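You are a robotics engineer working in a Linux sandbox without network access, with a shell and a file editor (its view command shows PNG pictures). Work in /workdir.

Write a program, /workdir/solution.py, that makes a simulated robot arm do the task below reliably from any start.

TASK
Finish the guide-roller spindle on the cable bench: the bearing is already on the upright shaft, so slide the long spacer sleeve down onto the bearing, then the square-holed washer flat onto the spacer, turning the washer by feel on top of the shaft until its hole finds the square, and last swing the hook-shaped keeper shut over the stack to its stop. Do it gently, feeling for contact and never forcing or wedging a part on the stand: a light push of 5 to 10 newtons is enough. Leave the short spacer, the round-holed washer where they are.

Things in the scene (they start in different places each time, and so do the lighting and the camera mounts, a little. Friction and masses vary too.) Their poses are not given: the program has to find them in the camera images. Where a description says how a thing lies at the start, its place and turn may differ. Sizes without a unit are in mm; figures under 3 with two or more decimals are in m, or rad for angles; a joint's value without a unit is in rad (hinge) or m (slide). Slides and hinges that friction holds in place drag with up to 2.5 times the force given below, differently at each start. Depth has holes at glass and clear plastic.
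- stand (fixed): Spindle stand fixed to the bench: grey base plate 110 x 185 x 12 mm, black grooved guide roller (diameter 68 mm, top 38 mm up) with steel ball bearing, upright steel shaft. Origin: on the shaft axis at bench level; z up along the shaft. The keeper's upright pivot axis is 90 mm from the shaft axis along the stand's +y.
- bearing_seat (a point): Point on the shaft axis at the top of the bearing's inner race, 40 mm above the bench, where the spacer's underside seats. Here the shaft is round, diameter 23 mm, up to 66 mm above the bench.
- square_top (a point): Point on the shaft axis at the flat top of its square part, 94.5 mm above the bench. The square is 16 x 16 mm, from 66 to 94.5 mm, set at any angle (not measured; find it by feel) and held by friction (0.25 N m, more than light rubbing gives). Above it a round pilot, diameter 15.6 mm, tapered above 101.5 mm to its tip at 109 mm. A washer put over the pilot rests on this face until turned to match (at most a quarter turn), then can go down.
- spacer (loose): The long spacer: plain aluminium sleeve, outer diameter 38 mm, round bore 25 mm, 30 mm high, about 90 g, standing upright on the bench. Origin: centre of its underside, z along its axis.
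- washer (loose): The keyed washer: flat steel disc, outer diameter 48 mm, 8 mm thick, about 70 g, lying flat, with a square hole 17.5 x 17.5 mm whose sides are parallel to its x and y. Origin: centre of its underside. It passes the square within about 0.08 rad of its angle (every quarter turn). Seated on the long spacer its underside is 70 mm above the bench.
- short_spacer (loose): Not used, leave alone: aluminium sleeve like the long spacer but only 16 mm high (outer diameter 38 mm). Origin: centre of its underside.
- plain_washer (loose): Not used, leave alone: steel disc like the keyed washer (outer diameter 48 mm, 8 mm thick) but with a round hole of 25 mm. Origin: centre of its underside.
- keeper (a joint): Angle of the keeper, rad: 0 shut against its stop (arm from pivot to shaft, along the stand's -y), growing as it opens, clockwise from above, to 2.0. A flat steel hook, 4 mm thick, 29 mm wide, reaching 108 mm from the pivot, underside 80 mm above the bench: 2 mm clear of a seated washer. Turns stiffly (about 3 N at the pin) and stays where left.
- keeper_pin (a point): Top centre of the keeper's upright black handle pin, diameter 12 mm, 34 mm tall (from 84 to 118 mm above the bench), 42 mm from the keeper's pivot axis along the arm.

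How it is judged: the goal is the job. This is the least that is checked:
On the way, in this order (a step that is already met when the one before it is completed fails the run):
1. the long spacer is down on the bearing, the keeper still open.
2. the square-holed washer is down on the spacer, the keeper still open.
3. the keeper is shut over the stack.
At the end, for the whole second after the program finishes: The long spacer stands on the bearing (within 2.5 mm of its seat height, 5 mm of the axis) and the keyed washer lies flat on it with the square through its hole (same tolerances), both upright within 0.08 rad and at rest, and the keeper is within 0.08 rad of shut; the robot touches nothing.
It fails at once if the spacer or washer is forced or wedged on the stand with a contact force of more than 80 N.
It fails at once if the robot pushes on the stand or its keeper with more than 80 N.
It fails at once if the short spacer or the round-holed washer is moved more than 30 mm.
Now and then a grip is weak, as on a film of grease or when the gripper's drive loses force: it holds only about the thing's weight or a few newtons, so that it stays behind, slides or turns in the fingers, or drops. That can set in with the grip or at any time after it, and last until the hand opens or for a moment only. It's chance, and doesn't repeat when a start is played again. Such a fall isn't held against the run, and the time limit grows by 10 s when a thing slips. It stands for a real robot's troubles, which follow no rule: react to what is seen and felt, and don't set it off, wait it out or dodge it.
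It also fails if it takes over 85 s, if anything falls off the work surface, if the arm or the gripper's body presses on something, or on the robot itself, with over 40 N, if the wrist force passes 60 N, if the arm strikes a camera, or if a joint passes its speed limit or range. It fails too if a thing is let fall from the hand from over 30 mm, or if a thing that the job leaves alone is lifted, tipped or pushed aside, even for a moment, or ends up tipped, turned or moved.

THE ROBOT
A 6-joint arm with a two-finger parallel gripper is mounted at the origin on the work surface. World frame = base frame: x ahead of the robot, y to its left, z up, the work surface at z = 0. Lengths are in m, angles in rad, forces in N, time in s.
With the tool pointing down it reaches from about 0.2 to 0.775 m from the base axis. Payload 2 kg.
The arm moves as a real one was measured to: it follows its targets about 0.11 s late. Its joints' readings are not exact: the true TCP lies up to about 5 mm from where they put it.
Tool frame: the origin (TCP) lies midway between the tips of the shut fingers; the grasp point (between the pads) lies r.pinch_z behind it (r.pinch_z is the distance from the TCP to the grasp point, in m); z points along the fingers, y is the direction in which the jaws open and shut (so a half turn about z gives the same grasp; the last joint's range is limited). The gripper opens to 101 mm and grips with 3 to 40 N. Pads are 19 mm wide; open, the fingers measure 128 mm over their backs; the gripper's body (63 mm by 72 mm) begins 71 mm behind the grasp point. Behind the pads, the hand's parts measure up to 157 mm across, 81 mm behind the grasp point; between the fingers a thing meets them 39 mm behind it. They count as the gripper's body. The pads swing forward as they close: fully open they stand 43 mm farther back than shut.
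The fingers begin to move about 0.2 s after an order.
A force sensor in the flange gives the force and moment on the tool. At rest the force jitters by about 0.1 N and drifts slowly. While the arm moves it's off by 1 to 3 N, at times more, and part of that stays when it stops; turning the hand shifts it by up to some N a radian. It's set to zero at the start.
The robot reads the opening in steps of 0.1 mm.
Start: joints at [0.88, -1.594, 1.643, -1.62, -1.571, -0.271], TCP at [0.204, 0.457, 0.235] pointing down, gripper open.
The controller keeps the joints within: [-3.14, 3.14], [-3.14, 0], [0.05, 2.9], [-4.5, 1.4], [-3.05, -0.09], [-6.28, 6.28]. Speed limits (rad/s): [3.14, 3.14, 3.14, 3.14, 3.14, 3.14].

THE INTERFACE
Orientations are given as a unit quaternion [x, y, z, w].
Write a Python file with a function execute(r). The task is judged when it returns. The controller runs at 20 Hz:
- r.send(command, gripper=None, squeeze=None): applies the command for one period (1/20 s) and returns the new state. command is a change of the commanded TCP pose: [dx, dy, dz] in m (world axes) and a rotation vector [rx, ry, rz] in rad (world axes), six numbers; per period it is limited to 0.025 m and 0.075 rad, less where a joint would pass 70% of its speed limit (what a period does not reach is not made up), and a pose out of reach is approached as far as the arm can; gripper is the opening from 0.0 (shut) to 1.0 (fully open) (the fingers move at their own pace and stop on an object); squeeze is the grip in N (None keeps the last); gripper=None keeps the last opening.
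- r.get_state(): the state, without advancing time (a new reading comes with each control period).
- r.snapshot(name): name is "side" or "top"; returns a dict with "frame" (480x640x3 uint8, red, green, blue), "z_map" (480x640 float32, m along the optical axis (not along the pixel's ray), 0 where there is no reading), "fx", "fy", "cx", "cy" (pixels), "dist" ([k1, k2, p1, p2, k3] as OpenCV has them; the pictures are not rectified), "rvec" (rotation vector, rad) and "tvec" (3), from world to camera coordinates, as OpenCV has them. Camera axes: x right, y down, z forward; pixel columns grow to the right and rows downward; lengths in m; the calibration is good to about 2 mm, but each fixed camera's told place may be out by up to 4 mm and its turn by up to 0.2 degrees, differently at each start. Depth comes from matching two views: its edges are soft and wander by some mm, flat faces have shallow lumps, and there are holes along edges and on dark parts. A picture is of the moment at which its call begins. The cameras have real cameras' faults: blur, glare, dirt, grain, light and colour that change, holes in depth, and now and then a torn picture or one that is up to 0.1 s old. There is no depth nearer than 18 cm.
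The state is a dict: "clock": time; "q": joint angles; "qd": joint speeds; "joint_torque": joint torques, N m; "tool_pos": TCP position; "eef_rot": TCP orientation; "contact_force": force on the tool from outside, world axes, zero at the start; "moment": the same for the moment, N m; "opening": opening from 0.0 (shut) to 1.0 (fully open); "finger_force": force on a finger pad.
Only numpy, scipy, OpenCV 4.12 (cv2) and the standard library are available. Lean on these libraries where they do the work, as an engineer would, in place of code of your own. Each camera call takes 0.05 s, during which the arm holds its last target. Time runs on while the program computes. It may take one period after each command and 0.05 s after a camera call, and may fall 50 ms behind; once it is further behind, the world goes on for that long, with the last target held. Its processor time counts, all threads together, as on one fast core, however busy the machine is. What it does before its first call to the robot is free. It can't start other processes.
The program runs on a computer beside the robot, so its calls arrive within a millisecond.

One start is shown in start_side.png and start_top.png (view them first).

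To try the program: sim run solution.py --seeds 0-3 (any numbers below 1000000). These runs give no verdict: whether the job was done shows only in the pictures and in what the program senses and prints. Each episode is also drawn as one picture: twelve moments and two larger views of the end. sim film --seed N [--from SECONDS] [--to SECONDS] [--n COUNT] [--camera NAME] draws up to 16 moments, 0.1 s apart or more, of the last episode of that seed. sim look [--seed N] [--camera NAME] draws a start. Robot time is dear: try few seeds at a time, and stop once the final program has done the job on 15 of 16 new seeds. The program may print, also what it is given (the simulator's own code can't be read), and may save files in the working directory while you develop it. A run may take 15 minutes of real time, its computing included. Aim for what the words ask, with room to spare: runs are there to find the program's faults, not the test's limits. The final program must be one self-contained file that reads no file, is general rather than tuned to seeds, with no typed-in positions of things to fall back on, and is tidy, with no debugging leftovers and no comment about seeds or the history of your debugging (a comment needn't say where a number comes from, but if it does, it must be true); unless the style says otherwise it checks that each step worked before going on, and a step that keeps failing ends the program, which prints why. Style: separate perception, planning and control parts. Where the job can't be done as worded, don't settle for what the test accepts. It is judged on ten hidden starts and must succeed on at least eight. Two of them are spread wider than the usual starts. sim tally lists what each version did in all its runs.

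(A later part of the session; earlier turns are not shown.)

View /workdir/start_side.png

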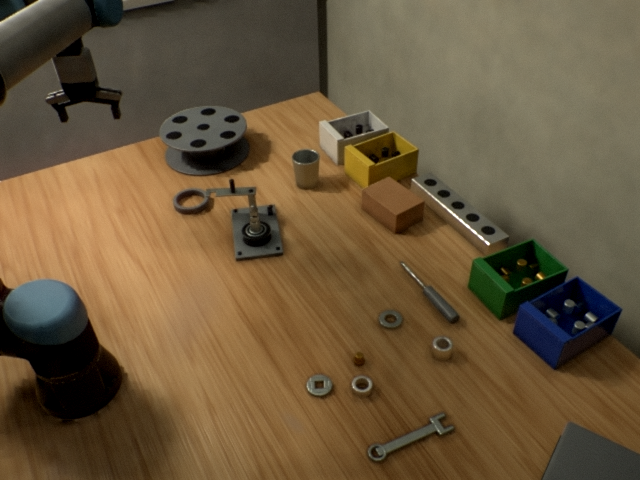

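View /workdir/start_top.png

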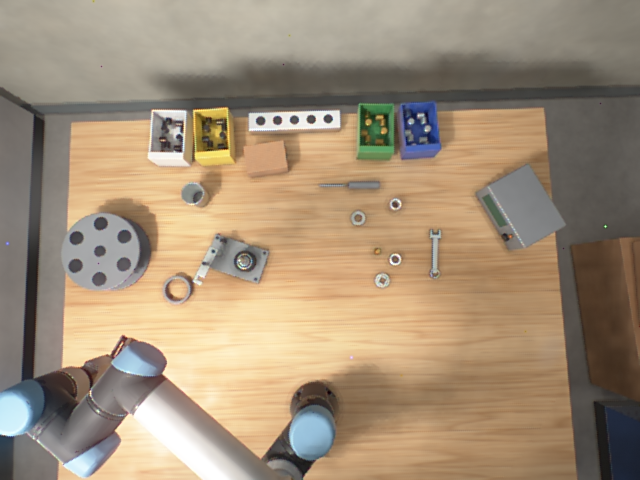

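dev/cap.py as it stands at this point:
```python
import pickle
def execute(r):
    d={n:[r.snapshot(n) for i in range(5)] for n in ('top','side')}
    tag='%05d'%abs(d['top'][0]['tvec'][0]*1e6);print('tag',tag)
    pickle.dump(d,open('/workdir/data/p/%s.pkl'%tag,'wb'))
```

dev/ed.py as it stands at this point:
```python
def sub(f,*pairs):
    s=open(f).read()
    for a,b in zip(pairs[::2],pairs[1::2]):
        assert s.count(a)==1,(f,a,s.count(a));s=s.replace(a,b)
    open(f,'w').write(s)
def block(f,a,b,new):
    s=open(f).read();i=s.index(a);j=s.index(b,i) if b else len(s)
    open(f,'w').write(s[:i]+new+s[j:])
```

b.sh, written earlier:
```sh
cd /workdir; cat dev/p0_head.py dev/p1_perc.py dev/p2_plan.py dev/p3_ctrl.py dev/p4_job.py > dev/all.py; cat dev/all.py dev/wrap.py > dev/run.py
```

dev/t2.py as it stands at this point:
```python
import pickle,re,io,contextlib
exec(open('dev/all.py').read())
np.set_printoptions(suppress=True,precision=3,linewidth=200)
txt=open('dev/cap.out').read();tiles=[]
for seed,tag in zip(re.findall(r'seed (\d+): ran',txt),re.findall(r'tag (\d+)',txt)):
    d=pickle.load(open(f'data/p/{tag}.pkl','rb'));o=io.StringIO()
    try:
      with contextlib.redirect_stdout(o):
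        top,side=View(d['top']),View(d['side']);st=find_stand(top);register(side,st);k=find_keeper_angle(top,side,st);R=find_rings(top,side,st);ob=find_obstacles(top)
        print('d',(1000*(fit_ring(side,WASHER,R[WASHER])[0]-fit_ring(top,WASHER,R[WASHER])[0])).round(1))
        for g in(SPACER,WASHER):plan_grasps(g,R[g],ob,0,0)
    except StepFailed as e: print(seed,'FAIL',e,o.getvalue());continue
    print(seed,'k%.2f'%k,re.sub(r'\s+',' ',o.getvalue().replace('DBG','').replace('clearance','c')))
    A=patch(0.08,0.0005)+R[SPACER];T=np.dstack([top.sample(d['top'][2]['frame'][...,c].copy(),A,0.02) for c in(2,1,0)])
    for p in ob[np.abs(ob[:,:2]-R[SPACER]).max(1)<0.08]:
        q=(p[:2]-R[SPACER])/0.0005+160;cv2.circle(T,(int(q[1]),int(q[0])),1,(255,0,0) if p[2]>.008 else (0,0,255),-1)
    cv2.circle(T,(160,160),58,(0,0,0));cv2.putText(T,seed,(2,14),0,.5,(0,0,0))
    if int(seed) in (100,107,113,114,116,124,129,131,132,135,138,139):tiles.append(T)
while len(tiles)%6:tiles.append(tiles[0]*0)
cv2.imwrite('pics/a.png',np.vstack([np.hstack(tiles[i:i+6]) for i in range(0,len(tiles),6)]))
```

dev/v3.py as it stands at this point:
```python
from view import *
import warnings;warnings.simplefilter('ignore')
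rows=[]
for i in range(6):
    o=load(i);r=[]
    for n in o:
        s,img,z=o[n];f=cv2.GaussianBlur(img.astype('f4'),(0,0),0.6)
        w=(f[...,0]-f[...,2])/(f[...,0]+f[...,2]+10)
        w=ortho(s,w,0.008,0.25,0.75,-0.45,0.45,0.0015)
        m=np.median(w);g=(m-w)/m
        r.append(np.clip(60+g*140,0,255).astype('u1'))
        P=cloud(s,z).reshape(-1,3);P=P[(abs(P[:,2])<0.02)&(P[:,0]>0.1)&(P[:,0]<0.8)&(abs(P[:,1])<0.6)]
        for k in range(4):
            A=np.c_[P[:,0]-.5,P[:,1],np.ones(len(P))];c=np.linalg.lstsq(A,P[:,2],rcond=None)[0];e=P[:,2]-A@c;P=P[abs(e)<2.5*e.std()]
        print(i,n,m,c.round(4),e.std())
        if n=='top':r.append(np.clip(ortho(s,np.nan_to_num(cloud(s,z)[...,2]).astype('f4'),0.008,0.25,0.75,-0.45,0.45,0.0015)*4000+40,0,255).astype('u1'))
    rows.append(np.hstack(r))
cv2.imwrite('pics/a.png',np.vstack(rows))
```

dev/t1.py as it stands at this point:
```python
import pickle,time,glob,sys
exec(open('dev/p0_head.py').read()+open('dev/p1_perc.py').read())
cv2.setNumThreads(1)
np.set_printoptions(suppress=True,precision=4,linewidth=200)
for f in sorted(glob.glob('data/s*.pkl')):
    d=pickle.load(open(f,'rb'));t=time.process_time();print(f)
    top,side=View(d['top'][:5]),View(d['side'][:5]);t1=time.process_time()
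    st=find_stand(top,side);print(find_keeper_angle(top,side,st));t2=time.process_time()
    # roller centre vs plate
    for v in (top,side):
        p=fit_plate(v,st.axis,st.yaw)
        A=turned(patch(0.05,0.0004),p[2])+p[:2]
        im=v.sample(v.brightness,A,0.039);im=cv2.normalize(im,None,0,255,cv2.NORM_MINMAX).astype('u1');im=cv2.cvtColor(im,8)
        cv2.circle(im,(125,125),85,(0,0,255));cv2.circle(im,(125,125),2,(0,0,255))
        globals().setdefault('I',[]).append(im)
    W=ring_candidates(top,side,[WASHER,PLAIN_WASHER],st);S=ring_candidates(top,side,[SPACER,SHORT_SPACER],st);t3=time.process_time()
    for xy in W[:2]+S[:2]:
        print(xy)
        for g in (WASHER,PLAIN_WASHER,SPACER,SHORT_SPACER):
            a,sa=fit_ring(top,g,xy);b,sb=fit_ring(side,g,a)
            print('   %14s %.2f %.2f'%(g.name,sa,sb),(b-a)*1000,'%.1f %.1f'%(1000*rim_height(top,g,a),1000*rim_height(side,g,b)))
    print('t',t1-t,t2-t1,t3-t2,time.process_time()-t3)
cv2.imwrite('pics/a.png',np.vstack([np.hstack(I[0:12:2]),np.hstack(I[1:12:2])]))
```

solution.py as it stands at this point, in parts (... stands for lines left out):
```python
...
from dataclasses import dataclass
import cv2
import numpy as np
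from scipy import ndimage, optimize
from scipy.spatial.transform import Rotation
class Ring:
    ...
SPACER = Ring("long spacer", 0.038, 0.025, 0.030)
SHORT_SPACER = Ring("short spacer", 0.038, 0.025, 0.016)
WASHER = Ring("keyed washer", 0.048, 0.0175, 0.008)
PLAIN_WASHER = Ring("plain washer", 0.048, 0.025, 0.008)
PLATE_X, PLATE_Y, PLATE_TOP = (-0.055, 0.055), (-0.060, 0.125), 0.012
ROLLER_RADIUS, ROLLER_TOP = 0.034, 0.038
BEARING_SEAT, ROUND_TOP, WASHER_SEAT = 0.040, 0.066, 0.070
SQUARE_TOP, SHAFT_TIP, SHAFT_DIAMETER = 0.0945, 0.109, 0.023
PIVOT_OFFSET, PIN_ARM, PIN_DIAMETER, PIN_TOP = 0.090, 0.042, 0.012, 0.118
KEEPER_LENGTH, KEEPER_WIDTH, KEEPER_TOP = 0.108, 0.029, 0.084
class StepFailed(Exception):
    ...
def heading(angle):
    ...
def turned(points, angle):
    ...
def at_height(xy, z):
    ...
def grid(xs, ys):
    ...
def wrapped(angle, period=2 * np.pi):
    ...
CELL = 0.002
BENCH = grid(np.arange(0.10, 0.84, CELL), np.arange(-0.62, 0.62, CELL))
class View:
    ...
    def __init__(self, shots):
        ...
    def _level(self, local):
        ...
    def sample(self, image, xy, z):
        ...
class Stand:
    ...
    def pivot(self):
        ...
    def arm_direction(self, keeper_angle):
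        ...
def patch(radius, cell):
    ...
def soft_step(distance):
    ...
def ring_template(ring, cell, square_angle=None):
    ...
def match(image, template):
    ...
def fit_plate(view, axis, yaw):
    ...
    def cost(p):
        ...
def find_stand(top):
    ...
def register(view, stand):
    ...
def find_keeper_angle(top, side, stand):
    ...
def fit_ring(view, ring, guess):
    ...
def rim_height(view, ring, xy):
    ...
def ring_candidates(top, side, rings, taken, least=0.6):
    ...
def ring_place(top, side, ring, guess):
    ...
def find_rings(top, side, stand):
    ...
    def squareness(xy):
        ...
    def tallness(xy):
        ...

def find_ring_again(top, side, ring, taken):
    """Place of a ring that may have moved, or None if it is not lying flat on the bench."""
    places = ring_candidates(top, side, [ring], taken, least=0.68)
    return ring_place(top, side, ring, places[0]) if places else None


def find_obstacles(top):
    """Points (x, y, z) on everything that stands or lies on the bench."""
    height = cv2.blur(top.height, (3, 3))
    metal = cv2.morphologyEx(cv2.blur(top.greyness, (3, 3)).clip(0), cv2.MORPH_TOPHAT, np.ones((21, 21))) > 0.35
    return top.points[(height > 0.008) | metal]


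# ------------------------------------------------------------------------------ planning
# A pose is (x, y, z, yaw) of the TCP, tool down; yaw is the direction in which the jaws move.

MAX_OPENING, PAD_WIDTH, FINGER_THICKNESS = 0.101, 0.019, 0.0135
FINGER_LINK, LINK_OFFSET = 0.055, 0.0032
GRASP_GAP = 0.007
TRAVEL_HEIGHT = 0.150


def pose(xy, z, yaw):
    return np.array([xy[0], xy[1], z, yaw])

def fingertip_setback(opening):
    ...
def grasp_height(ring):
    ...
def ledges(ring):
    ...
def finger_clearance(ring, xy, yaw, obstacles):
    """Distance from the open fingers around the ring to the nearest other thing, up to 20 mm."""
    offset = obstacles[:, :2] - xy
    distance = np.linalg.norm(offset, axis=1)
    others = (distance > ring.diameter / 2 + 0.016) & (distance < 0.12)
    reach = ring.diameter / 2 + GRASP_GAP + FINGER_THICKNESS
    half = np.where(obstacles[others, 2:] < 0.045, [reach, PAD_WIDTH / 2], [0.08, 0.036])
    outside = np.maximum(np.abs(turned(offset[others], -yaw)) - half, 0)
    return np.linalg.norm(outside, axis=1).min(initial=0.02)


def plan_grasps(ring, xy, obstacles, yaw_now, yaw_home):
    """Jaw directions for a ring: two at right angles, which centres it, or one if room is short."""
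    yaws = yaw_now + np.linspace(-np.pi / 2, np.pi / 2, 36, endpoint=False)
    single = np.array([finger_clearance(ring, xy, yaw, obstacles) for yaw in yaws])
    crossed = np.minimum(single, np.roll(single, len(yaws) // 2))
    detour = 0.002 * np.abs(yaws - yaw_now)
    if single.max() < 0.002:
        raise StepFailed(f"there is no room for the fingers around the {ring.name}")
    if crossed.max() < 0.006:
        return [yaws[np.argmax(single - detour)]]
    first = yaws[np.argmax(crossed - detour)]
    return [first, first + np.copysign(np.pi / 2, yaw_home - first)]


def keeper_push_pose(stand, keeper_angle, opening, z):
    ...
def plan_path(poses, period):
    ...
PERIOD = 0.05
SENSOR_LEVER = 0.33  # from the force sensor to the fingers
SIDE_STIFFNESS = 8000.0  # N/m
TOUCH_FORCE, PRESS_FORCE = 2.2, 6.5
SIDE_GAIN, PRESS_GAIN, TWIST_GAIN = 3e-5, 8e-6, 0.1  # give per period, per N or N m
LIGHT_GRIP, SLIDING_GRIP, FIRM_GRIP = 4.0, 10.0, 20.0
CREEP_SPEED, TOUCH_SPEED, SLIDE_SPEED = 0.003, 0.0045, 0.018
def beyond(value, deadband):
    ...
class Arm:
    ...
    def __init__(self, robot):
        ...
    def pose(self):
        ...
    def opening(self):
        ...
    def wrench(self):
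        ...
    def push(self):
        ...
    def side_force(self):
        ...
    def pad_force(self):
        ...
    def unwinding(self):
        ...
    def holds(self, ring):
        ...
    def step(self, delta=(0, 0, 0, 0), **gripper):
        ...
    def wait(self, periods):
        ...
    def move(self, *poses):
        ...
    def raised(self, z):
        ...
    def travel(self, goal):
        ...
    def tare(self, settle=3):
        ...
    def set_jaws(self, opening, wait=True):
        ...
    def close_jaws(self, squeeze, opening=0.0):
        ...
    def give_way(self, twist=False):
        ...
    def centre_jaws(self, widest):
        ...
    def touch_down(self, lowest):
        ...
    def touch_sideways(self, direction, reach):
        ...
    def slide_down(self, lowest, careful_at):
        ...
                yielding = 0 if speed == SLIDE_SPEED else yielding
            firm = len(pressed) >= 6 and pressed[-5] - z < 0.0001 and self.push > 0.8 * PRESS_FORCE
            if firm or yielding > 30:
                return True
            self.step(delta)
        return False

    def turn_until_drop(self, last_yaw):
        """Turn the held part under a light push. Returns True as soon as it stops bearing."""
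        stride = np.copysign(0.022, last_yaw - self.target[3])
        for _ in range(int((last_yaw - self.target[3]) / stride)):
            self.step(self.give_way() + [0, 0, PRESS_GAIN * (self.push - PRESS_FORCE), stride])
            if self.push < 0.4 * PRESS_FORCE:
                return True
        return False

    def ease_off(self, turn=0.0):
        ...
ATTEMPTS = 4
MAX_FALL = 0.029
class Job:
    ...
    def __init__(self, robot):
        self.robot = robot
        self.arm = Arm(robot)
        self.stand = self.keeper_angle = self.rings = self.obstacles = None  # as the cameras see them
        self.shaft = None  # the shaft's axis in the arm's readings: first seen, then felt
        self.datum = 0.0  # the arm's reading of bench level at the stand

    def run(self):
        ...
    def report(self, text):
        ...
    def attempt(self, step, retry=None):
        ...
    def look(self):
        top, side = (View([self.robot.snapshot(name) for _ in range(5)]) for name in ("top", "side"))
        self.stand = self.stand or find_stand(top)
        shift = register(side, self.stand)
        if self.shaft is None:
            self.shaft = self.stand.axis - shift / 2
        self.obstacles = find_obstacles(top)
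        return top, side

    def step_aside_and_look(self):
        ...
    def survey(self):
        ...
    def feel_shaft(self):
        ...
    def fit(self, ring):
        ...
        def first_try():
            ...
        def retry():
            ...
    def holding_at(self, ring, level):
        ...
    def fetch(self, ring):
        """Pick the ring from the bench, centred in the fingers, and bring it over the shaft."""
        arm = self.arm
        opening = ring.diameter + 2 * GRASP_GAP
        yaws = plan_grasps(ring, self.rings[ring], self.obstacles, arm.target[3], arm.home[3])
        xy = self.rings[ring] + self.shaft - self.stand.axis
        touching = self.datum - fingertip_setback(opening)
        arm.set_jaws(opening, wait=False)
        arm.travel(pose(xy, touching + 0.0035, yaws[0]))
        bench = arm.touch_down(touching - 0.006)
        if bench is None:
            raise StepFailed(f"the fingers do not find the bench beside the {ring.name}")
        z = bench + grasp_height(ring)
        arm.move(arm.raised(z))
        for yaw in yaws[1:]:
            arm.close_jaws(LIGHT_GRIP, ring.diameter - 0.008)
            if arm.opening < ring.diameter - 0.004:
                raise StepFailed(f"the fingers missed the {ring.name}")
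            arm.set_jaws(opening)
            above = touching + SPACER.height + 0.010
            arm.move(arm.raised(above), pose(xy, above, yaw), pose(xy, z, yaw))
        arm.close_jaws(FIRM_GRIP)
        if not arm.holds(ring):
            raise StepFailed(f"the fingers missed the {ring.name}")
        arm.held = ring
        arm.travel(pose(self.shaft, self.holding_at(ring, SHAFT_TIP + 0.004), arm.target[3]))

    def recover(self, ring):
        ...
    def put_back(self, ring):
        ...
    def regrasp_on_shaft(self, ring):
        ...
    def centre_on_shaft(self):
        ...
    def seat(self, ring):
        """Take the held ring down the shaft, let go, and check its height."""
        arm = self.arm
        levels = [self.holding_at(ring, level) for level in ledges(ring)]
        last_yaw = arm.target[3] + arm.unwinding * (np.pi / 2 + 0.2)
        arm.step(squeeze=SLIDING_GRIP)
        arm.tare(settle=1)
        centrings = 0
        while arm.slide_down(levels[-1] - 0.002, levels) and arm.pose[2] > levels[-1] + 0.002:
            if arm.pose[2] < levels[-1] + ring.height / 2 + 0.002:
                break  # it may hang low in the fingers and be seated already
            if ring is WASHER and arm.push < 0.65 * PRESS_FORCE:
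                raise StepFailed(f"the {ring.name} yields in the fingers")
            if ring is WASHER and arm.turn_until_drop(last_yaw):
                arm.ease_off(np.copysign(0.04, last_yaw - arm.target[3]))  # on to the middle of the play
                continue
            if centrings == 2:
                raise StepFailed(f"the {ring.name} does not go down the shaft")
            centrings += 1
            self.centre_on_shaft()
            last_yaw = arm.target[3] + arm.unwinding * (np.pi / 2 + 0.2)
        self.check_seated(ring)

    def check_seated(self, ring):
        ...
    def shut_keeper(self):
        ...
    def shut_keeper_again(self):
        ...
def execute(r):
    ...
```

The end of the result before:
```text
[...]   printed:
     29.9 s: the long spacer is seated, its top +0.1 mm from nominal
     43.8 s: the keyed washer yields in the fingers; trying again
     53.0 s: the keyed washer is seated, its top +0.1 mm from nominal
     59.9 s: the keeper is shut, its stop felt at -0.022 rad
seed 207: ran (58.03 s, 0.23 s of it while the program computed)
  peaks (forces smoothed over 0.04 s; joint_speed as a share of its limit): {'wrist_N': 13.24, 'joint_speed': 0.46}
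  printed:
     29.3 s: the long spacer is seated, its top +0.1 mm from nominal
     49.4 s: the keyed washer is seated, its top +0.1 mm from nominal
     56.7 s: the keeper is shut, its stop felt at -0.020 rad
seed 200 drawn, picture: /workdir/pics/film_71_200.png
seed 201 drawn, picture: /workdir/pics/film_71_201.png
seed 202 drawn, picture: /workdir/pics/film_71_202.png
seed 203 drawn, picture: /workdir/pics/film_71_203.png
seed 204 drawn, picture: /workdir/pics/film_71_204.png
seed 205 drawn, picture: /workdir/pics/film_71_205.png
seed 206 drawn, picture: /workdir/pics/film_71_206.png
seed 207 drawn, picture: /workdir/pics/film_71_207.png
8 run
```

```bash
cd /workdir; sim film --seed 200 --from 33 --to 48.5 --n 16 --camera side; cp pics/part_*_200.png pics/q1.png; rm pics/part_*_200.png; sim film --seed 200 --from 49 --to 67 --n 16 --camera side; cp pics/part_*_200.png pics/q2.png
```

View /workdir/pics/q1.png

View /workdir/pics/q2.png

View /workdir/pics/film_71_200.png

```text
picture: /workdir/pics/part_1_200.png
picture: /workdir/pics/part_1_200.png
```

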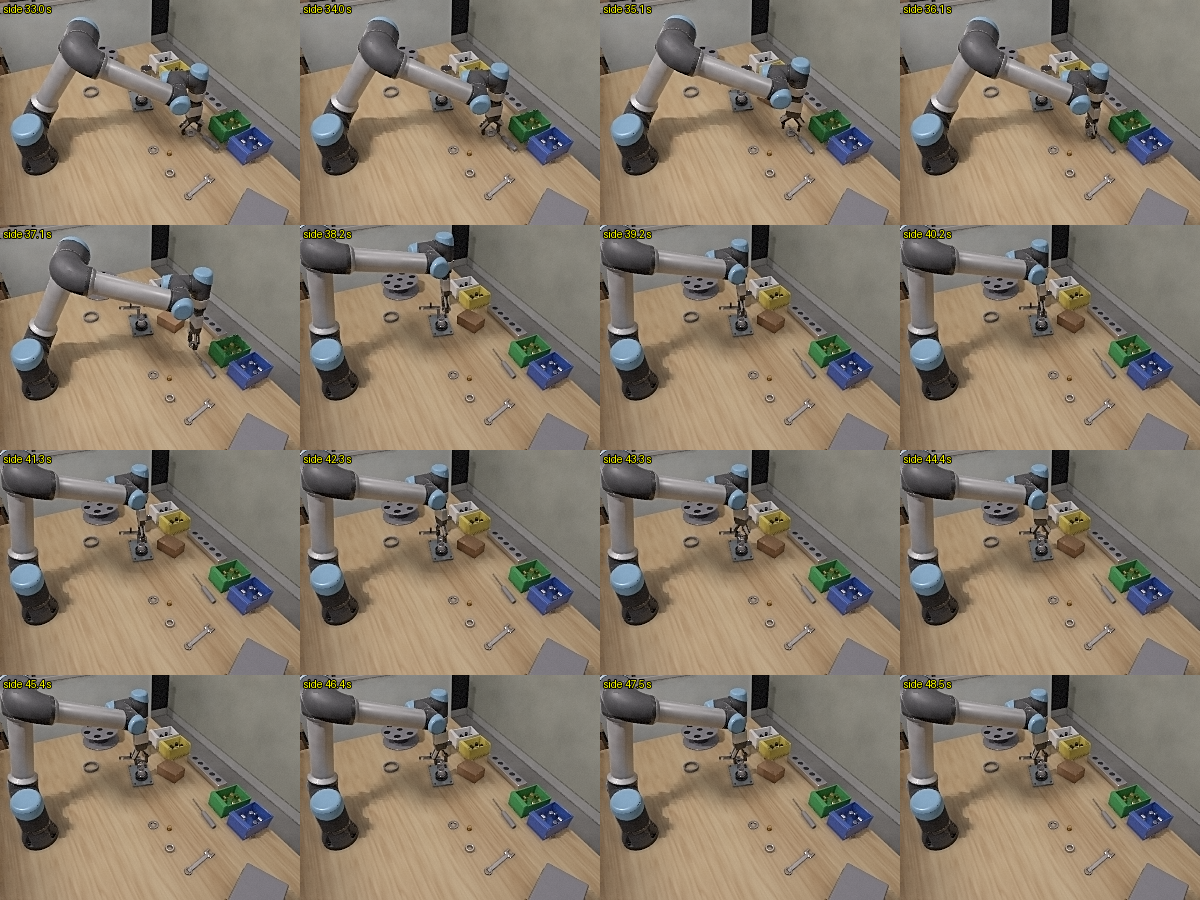

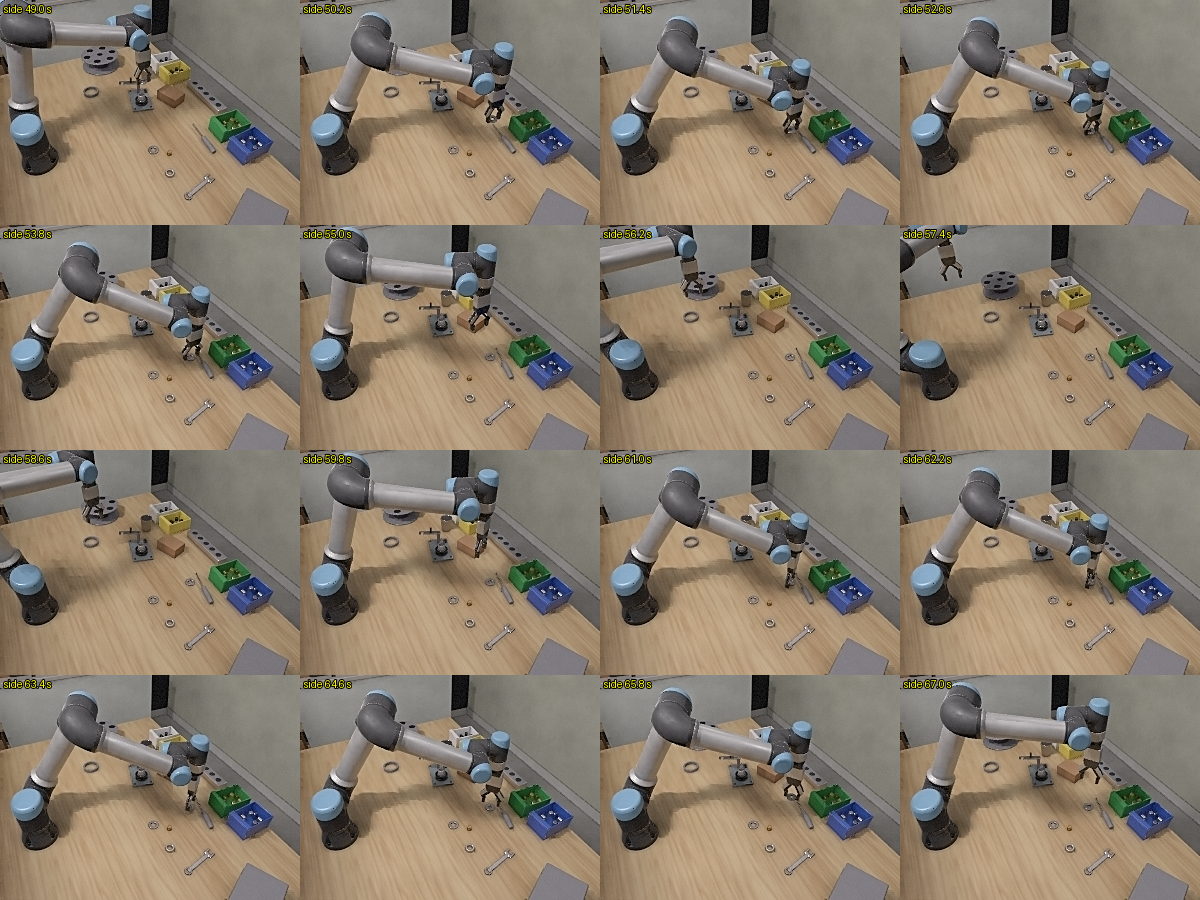

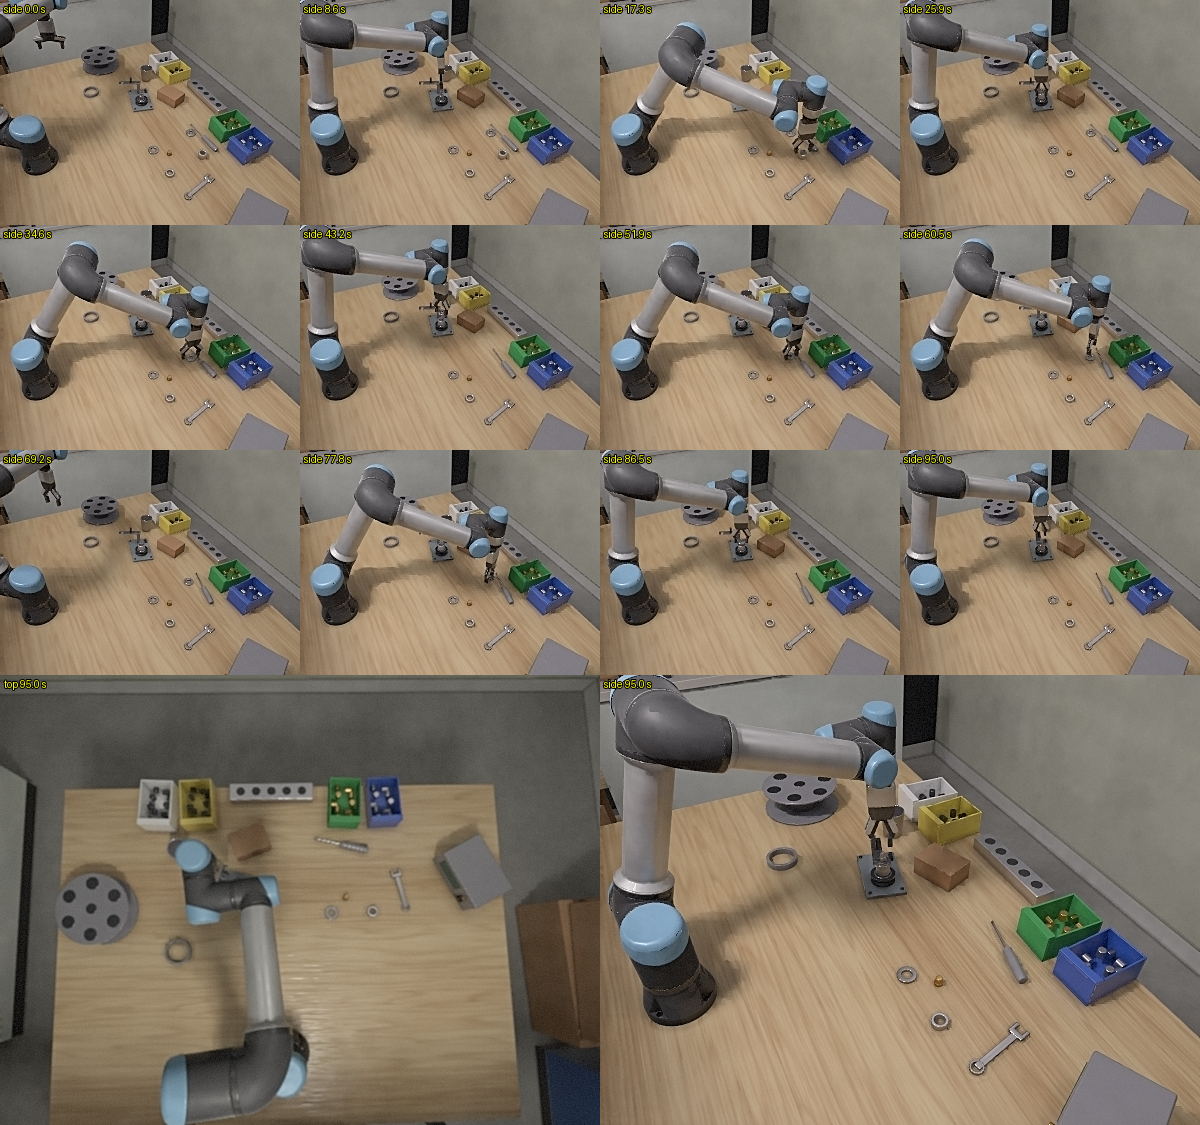

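```bash
cd /workdir; sim run dev/cap.py --seeds 200 >> dev/cap.out; cat > dev/t3.py <<'E'
import pickle,re,sys
exec(open('solution.py').read())
txt=open('dev/cap.out').read();rows=[]
M=dict(zip(re.findall(r'seed (\d+): ran',txt),re.findall(r'tag (\d+)',txt)))
for seed in sys.argv[1:]:
    d=pickle.load(open(f'data/p/{M[seed]}.pkl','rb'))
    top,side=View(d['top']),View(d['side']);st=find_stand(top);register(side,st);R=find_rings(top,side,st);ob=find_obstacles(top)
    c=R[WASHER] if seed=='200' else np.array([0.69,-0.14])
    A=patch(0.11,0.0005)+c;row=[]
    for v,n in((top,'top'),(side,'side')):
        T=np.dstack([v.sample(d[n][2]['frame'][...,k].copy(),A,0.006) for k in(2,1,0)])
        if n=='top':
          for p in ob[np.abs(ob[:,:2]-c).max(1)<0.11]:
            q=(p[:2]-c)/0.0005+220;cv2.circle(T,(int(q[1]),int(q[0])),1,(0,0,255),-1)
        if seed=='200':
          for y in plan_grasps(WASHER,c,ob,0,0):
            P=turned(np.array([[1,1],[1,-1],[-1,-1],[-1,1]])*[.0445,.0095],y)/0.0005+220;cv2.polylines(T,[P[:,::-1].astype('i4')],True,(255,0,0));print(finger_clearance(WASHER,c,y,ob))
        row+=[T,cv2.cvtColor(np.clip(60+140*v.sample(v.greyness,A,0.006),0,255).astype('u1'),8)]
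    rows.append(np.hstack(row))
cv2.imwrite('pics/a.png',np.vstack(rows))
E
python3 dev/t3.py 200 105 132 110
```

View /workdir/pics/a.png

```text
0.00960651079844112
0.010037716500633691
0.00960651079844112
0.010037716500633691
```

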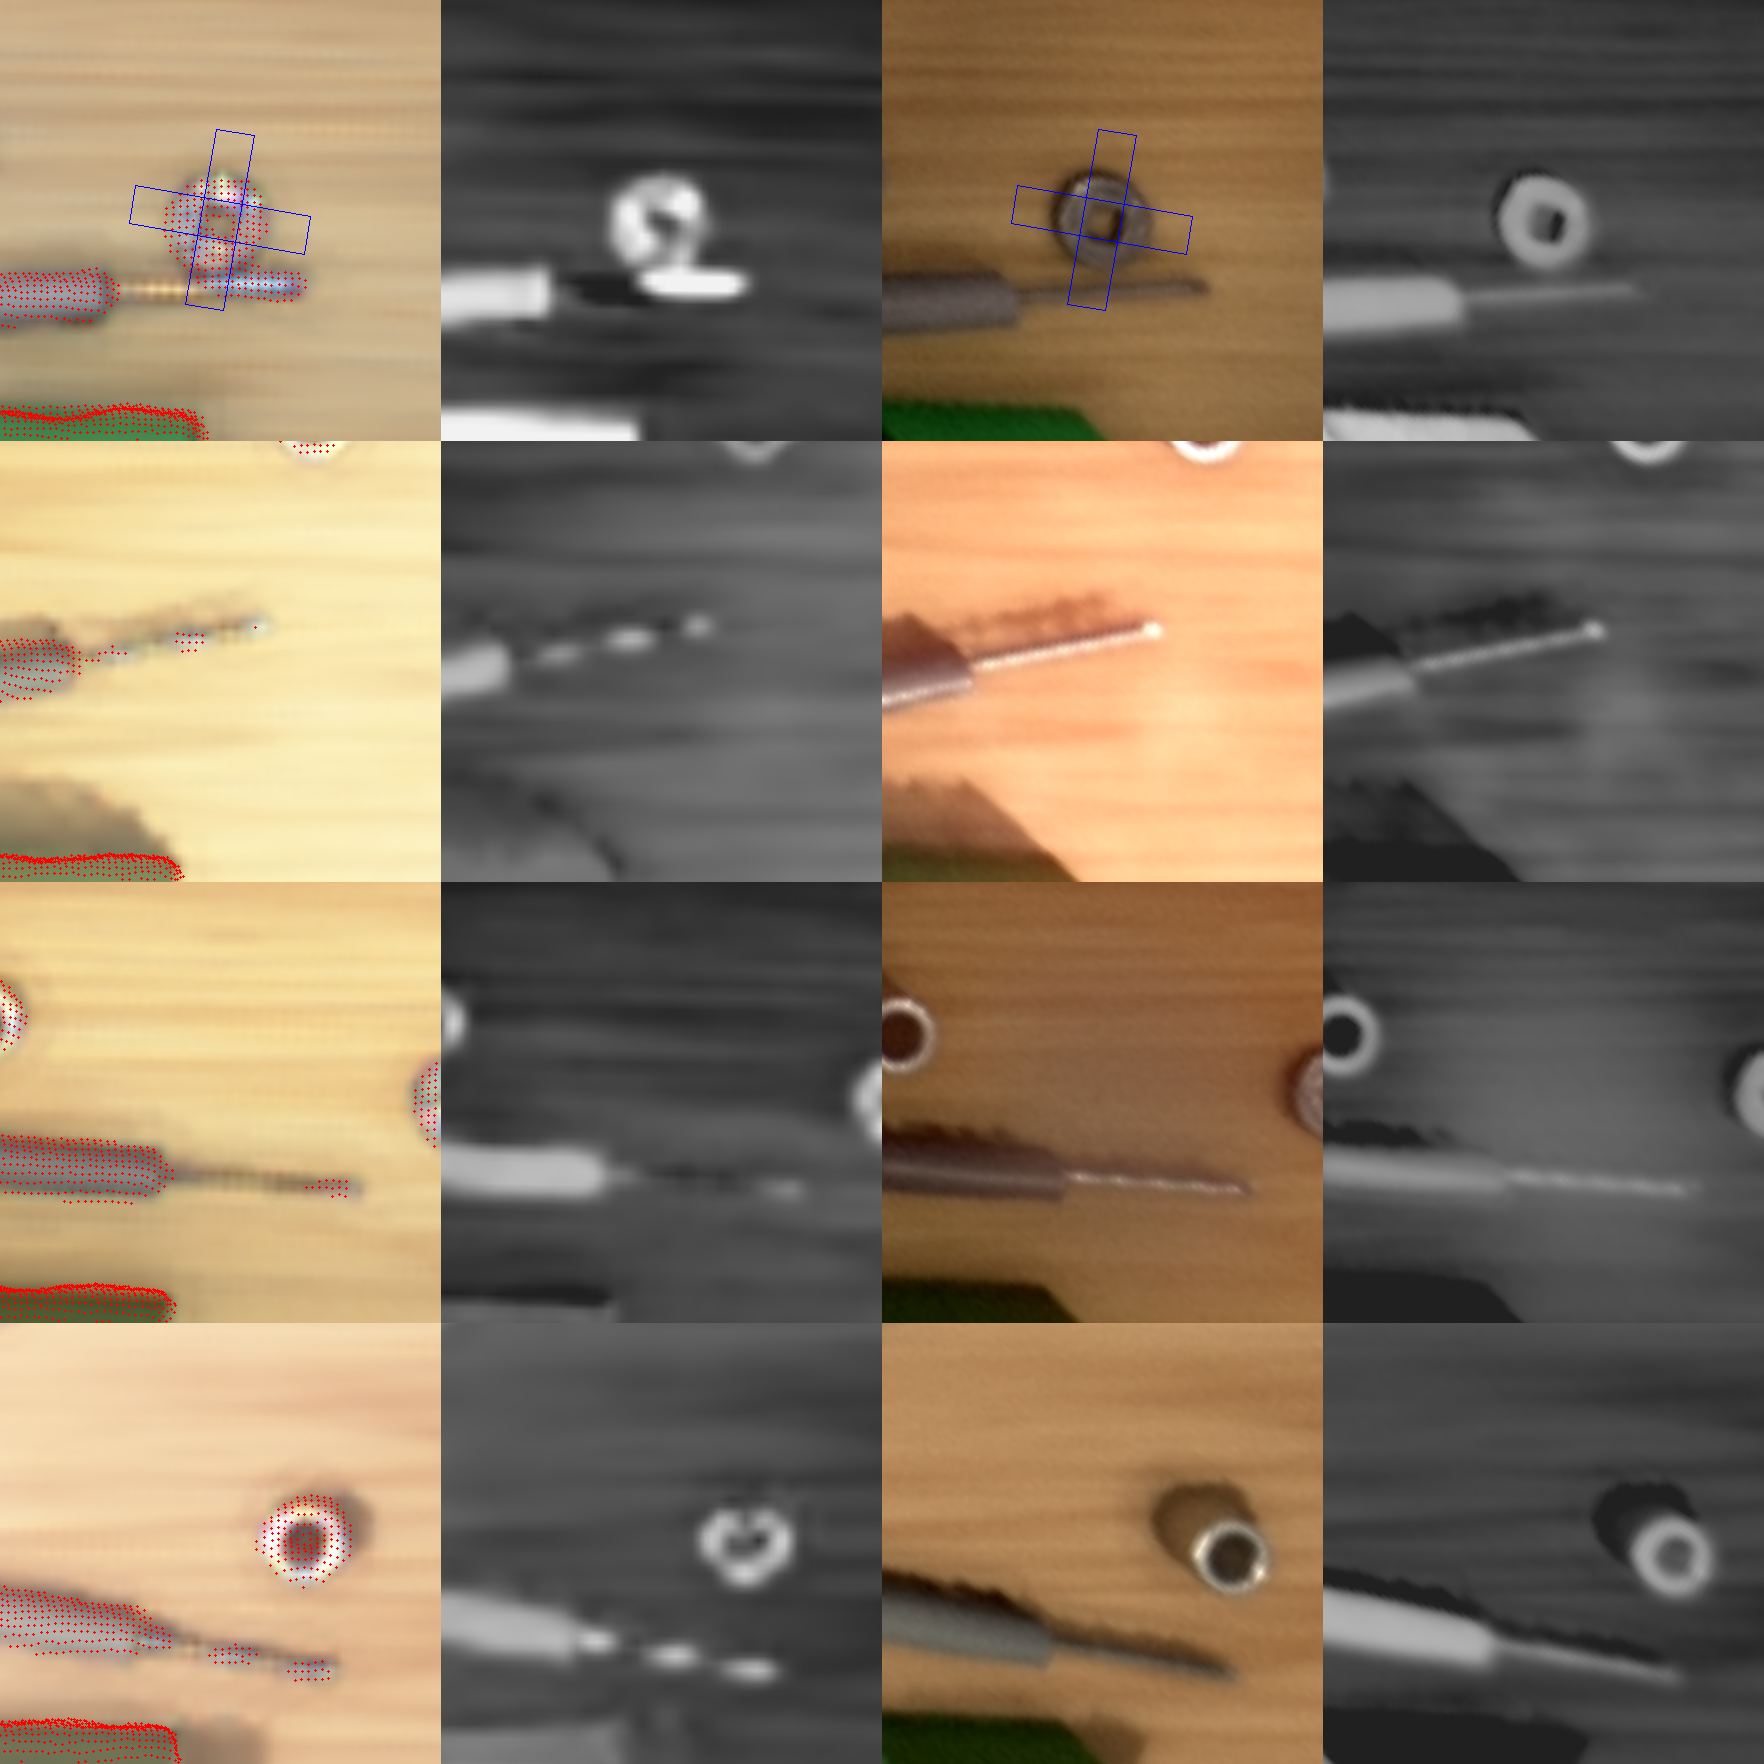

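```bash
cd /workdir/dev; python3 - <<'E'
from ed import *
block('p1_perc.py','def find_obstacles',None,'''def find_obstacles(top, side, ring, xy):
    """Points (x, y, z) on the things around the ring at xy, without the ring itself."""
    reach = 0.12
    metal = cv2.morphologyEx(cv2.blur(top.greyness, (3, 3)).clip(0), cv2.MORPH_TOPHAT, np.ones((21, 21))) > 0.35
    bulky = top.points[metal | (cv2.blur(top.height, (3, 3)) > 0.008)]
    distance = np.linalg.norm(bulky[:, :2] - xy, axis=1)
    soft_edge = 0.005 + 0.4 * ring.height
    bulky = bulky[(distance > ring.diameter / 2 + soft_edge) & (distance < reach)]

    # Only the side camera resolves thin blades. In it the ring's top face hides a spot behind the ring.
    level = 0.005
    area = patch(reach, CELL) + xy
    grey = side.sample(side.greyness, area, level).clip(0)
    thin = area[cv2.morphologyEx(grey, cv2.MORPH_TOPHAT, np.ones((9, 9))) > 0.17]
    face, camera = fit_ring(side, ring, xy)[0], side.position
    hidden = face + (face - camera[:2]) * (ring.height - level) / (camera[2] - ring.height)
    distance = np.linalg.norm(thin[:, None] - np.linspace(face, hidden, 5), axis=2).min(1)
    return np.vstack([bulky, at_height(thin[distance > ring.diameter / 2 + 0.005], level)])


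''')
f='p2_plan.py'
block(f,'    offset = obstacles[:, :2] - xy','    return np.linalg.norm(outside','''    reach = ring.diameter / 2 + GRASP_GAP + FINGER_THICKNESS
    half = np.where(obstacles[:, 2:] < 0.045, [reach, PAD_WIDTH / 2], HAND_HALF_SIZE)
    outside = np.maximum(np.abs(turned(obstacles[:, :2] - xy, -yaw)) - half, 0)
''')
sub(f,'GRASP_GAP = 0.007','HAND_HALF_SIZE = (0.080, 0.036)\nGRASP_GAP = 0.007','crossed.max() < 0.006','crossed.max() < 0.007')
f='p4_job.py'
sub(f,'self.rings = self.obstacles = None','self.rings = None','        self.shaft = None','        self.views = None\n        self.shaft = None',
'        self.obstacles = find_obstacles(top)\n        return top, side','        self.views = top, side\n        return self.views',
'arm.turn_until_drop(last_yaw)','arm.turn_until_drop(self.shaft, last_yaw)')
block(f,'        yaws = plan_grasps','        for yaw in yaws[1:]','''        obstacles = find_obstacles(*self.views, ring, self.rings[ring])
        yaws = plan_grasps(ring, self.rings[ring], obstacles, arm.target[3], arm.home[3])
        xy = self.rings[ring] + self.shaft - self.stand.axis
        z, touching = self.holding_at(ring, 0.0), self.datum - fingertip_setback(opening)
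        arm.set_jaws(opening, wait=False)
        if ring is WASHER:  # so thin that the bench's height has to be felt on the spot
            arm.travel(pose(xy, touching + 0.0035, yaws[0]))
            bench = arm.touch_down(touching - 0.006)
            if bench is None:
                raise StepFailed(f"the fingers do not find the bench beside the {ring.name}")
            z = bench + grasp_height(ring)
            arm.move(arm.raised(z))
        else:
            arm.travel(pose(xy, z, yaws[0]))
''')
f='p3_ctrl.py'
sub(f,'def turn_until_drop(self, last_yaw):\n        """Turn the held part under','def turn_until_drop(self, axis, last_yaw):\n        """Turn the held part about the axis under',
'''            self.step(self.give_way() + [0, 0, PRESS_GAIN * (self.push - PRESS_FORCE), stride])''',
'''            orbit = turned(self.target[:2] - axis, stride) + axis - self.target[:2]
            self.step(self.give_way() + pose(orbit, PRESS_GAIN * (self.push - PRESS_FORCE), stride))''')
E
cd ..; sh dev/b.sh; cat > dev/t3.py <<'E'
import pickle,re,sys
exec(open('solution.py').read())
txt=open('dev/cap.out').read();tiles=[]
for seed,tag in zip(re.findall(r'seed (\d+): ran',txt),re.findall(r'tag (\d+)',txt)):
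    d=pickle.load(open(f'data/p/{tag}.pkl','rb'))
    top,side=View(d['top']),View(d['side']);st=find_stand(top);register(side,st);R=find_rings(top,side,st)
    for g in (SPACER,WASHER):
        c=R[g];ob=find_obstacles(top,side,g,c);A=patch(0.08,0.0005)+c
        T=np.dstack([top.sample(d['top'][2]['frame'][...,k].copy(),A,0.006) for k in(2,1,0)])
        for p in ob:
            q=(p[:2]-c)/0.0005+160;cv2.circle(T,(int(q[1]),int(q[0])),1,(0,0,255) if p[2]==0.005 else (0,120,0),-1)
        Y=plan_grasps(g,c,ob,0,0)
        for y in Y:
            P=turned(np.array([[1,1],[1,-1],[-1,-1],[-1,1]])*[g.diameter/2+.0205,.0095],y)/0.0005+160;cv2.polylines(T,[P[:,::-1].astype('i4')],True,(255,0,0))
        cl=min(finger_clearance(g,c,y,ob) for y in Y);cv2.putText(T,'%s %.0f'%(seed,cl*1000),(2,14),0,.5,(0,0,0));tiles.append((len(Y)+cl,T))
tiles=[t for _,t in sorted(tiles,key=lambda t:t[0])][:18]
cv2.imwrite('pics/a.png',np.vstack([np.hstack(tiles[i:i+6]) for i in range(0,18,6)]))
E
python3 dev/t3.py
```

View /workdir/pics/a.png

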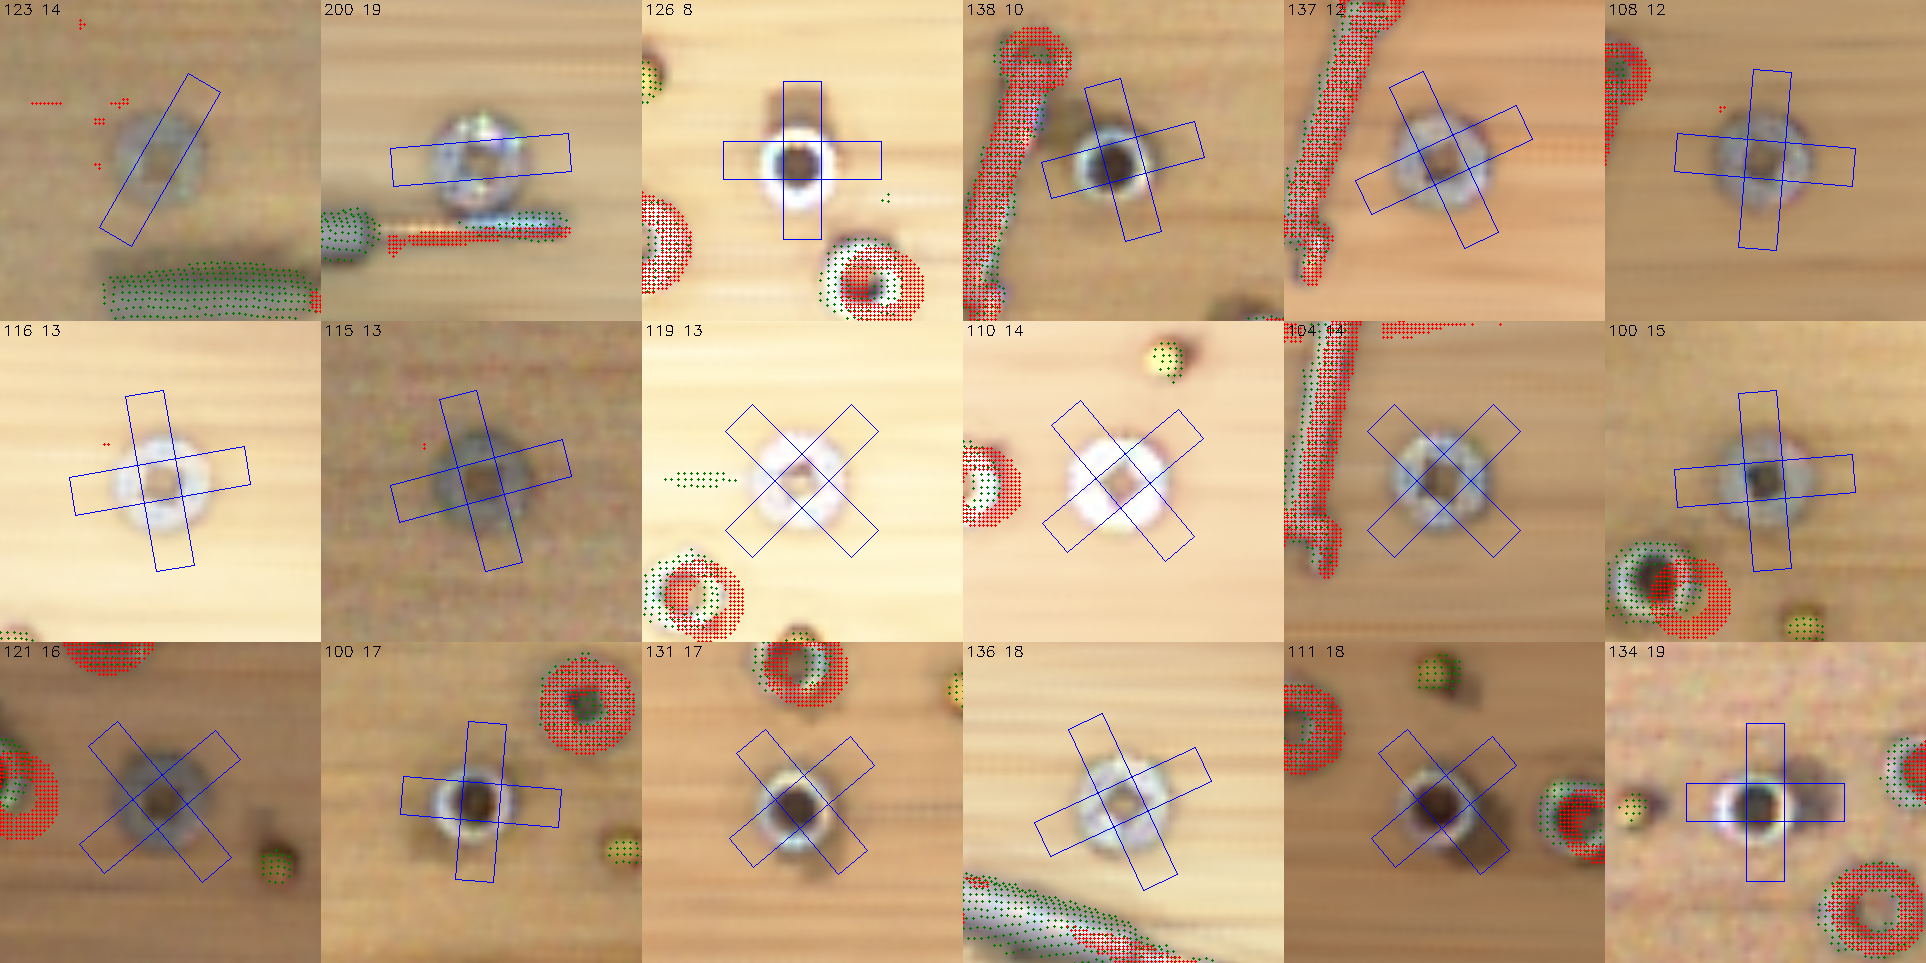

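```bash
cd /workdir/dev; python3 - <<'E'
from ed import *
sub('p1_perc.py','''    thin = area[cv2.morphologyEx(grey, cv2.MORPH_TOPHAT, np.ones((9, 9))) > 0.17]
''','''    labels = ndimage.label(cv2.morphologyEx(grey, cv2.MORPH_TOPHAT, np.ones((9, 9))) > 0.17)[0]
    thin = area[(labels > 0) & (np.bincount(labels.ravel())[labels] >= 12)]
''')
E
cd ..; sh dev/b.sh; (cat dev/run.py; cat <<'E'
_p=plan_grasps
def plan_grasps(ring,xy,*a):
    y=_p(ring,xy,*a)[:1]; xy+=0.002*heading(y[0]+np.pi/2); return y
E
) > dev/run3.py; F="DBG \(keeper\|rings\|shift\)"; sim run dev/run.py --seeds 200 | grep -v "$F"; sim run dev/run3.py --seeds 16-18 | grep -v "$F"
```

```text
seed 200: ran (48.62 s, 0.27 s of it while the program computed)
  peaks (forces smoothed over 0.04 s; joint_speed as a share of its limit): {'wrist_N': 12.49, 'joint_speed': 0.57}
  printed:
     11.1 s: DBG shaft off [1.1 1.7] datum -2.9
    DBG clearance 0.02 0.02
     25.9 s: DBG ended at 40.5 xy [0. 0.]
     27.7 s: the long spacer is seated, its top +0.1 mm from nominal
    DBG clearance 0.0 0.0177
     38.6 s: DBG stopped at 75.5 xy [-0.8  0. ]
     38.6 s: DBG ended at 75.5 xy [-0.8  0. ]
     40.5 s: the keyed washer is seated, its top +0.0 mm from nominal
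     47.2 s: the keeper is shut, its stop felt at -0.010 rad
    tag 45668
seed 200 drawn, picture: /workdir/pics/film_73_200.png
1 run
seed 16: ran (54.84 s, 0.29 s of it while the program computed)
  peaks (forces smoothed over 0.04 s; joint_speed as a share of its limit): {'wrist_N': 9.6, 'joint_speed': 0.46}
  printed:
     14.0 s: DBG shaft off [0.9 2.6] datum -2.9
    DBG clearance 0.02 0.02
     26.6 s: DBG ended at 40.6 xy [0.6 1.5]
     28.4 s: the long spacer is seated, its top +0.1 mm from nominal
    DBG clearance 0.02 0.02
     38.7 s: DBG stopped at 95.0 xy [1.  0.8]
     44.9 s: DBG ended at 70.6 xy [-0.4  1.7]
     46.8 s: the keyed washer is seated, its top +0.1 mm from nominal
     53.4 s: the keeper is shut, its stop felt at -0.020 rad
    tag 20229
seed 17: ran (53.06 s, 0.26 s of it while the program computed)
  peaks (forces smoothed over 0.04 s; joint_speed as a share of its limit): {'wrist_N': 9.03, 'joint_speed': 0.46}
  printed:
     11.3 s: DBG shaft off [ 1.6 -1. ] datum -2.9
    DBG clearance 0.02 0.02
     21.9 s: DBG stopped at 65.8 xy [-0.5  0.4]
     28.0 s: DBG ended at 40.3 xy [-2.9  1. ]
     29.8 s: the long spacer is seated, its top +0.1 mm from nominal
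    DBG clearance 0.02 0.02
     38.7 s: DBG stopped at 94.8 xy [-0.5  0.1]
     43.2 s: DBG ended at 70.5 xy [-0.9  0.6]
     45.1 s: the keyed washer is seated, its top +0.1 mm from nominal
     51.7 s: the keeper is shut, its stop felt at -0.029 rad
    tag 31629
seed 18: ran (51.28 s, 0.23 s of it while the program computed)
  peaks (forces smoothed over 0.04 s; joint_speed as a share of its limit): {'wrist_N': 10.51, 'joint_speed': 0.46}
  printed:
     11.1 s: DBG shaft off [-2.7  0.9] datum -3.0
    DBG clearance 0.02 0.02
     23.7 s: DBG ended at 39.8 xy [-0.4  0. ]
     25.5 s: the long spacer is seated, its top +0.1 mm from nominal
    DBG clearance 0.02 0.02
     35.9 s: DBG stopped at 95.0 xy [-0.9  0.5]
     41.3 s: DBG ended at 70.6 xy [-1.1  1.6]
     43.2 s: the keyed washer is seated, its top +0.1 mm from nominal
     49.9 s: the keeper is shut, its stop felt at -0.013 rad
    tag 40114
seed 16 drawn, picture: /workdir/pics/film_76_16.png
seed 17 drawn, picture: /workdir/pics/film_76_17.png
seed 18 drawn, picture: /workdir/pics/film_76_18.png
3 run
```

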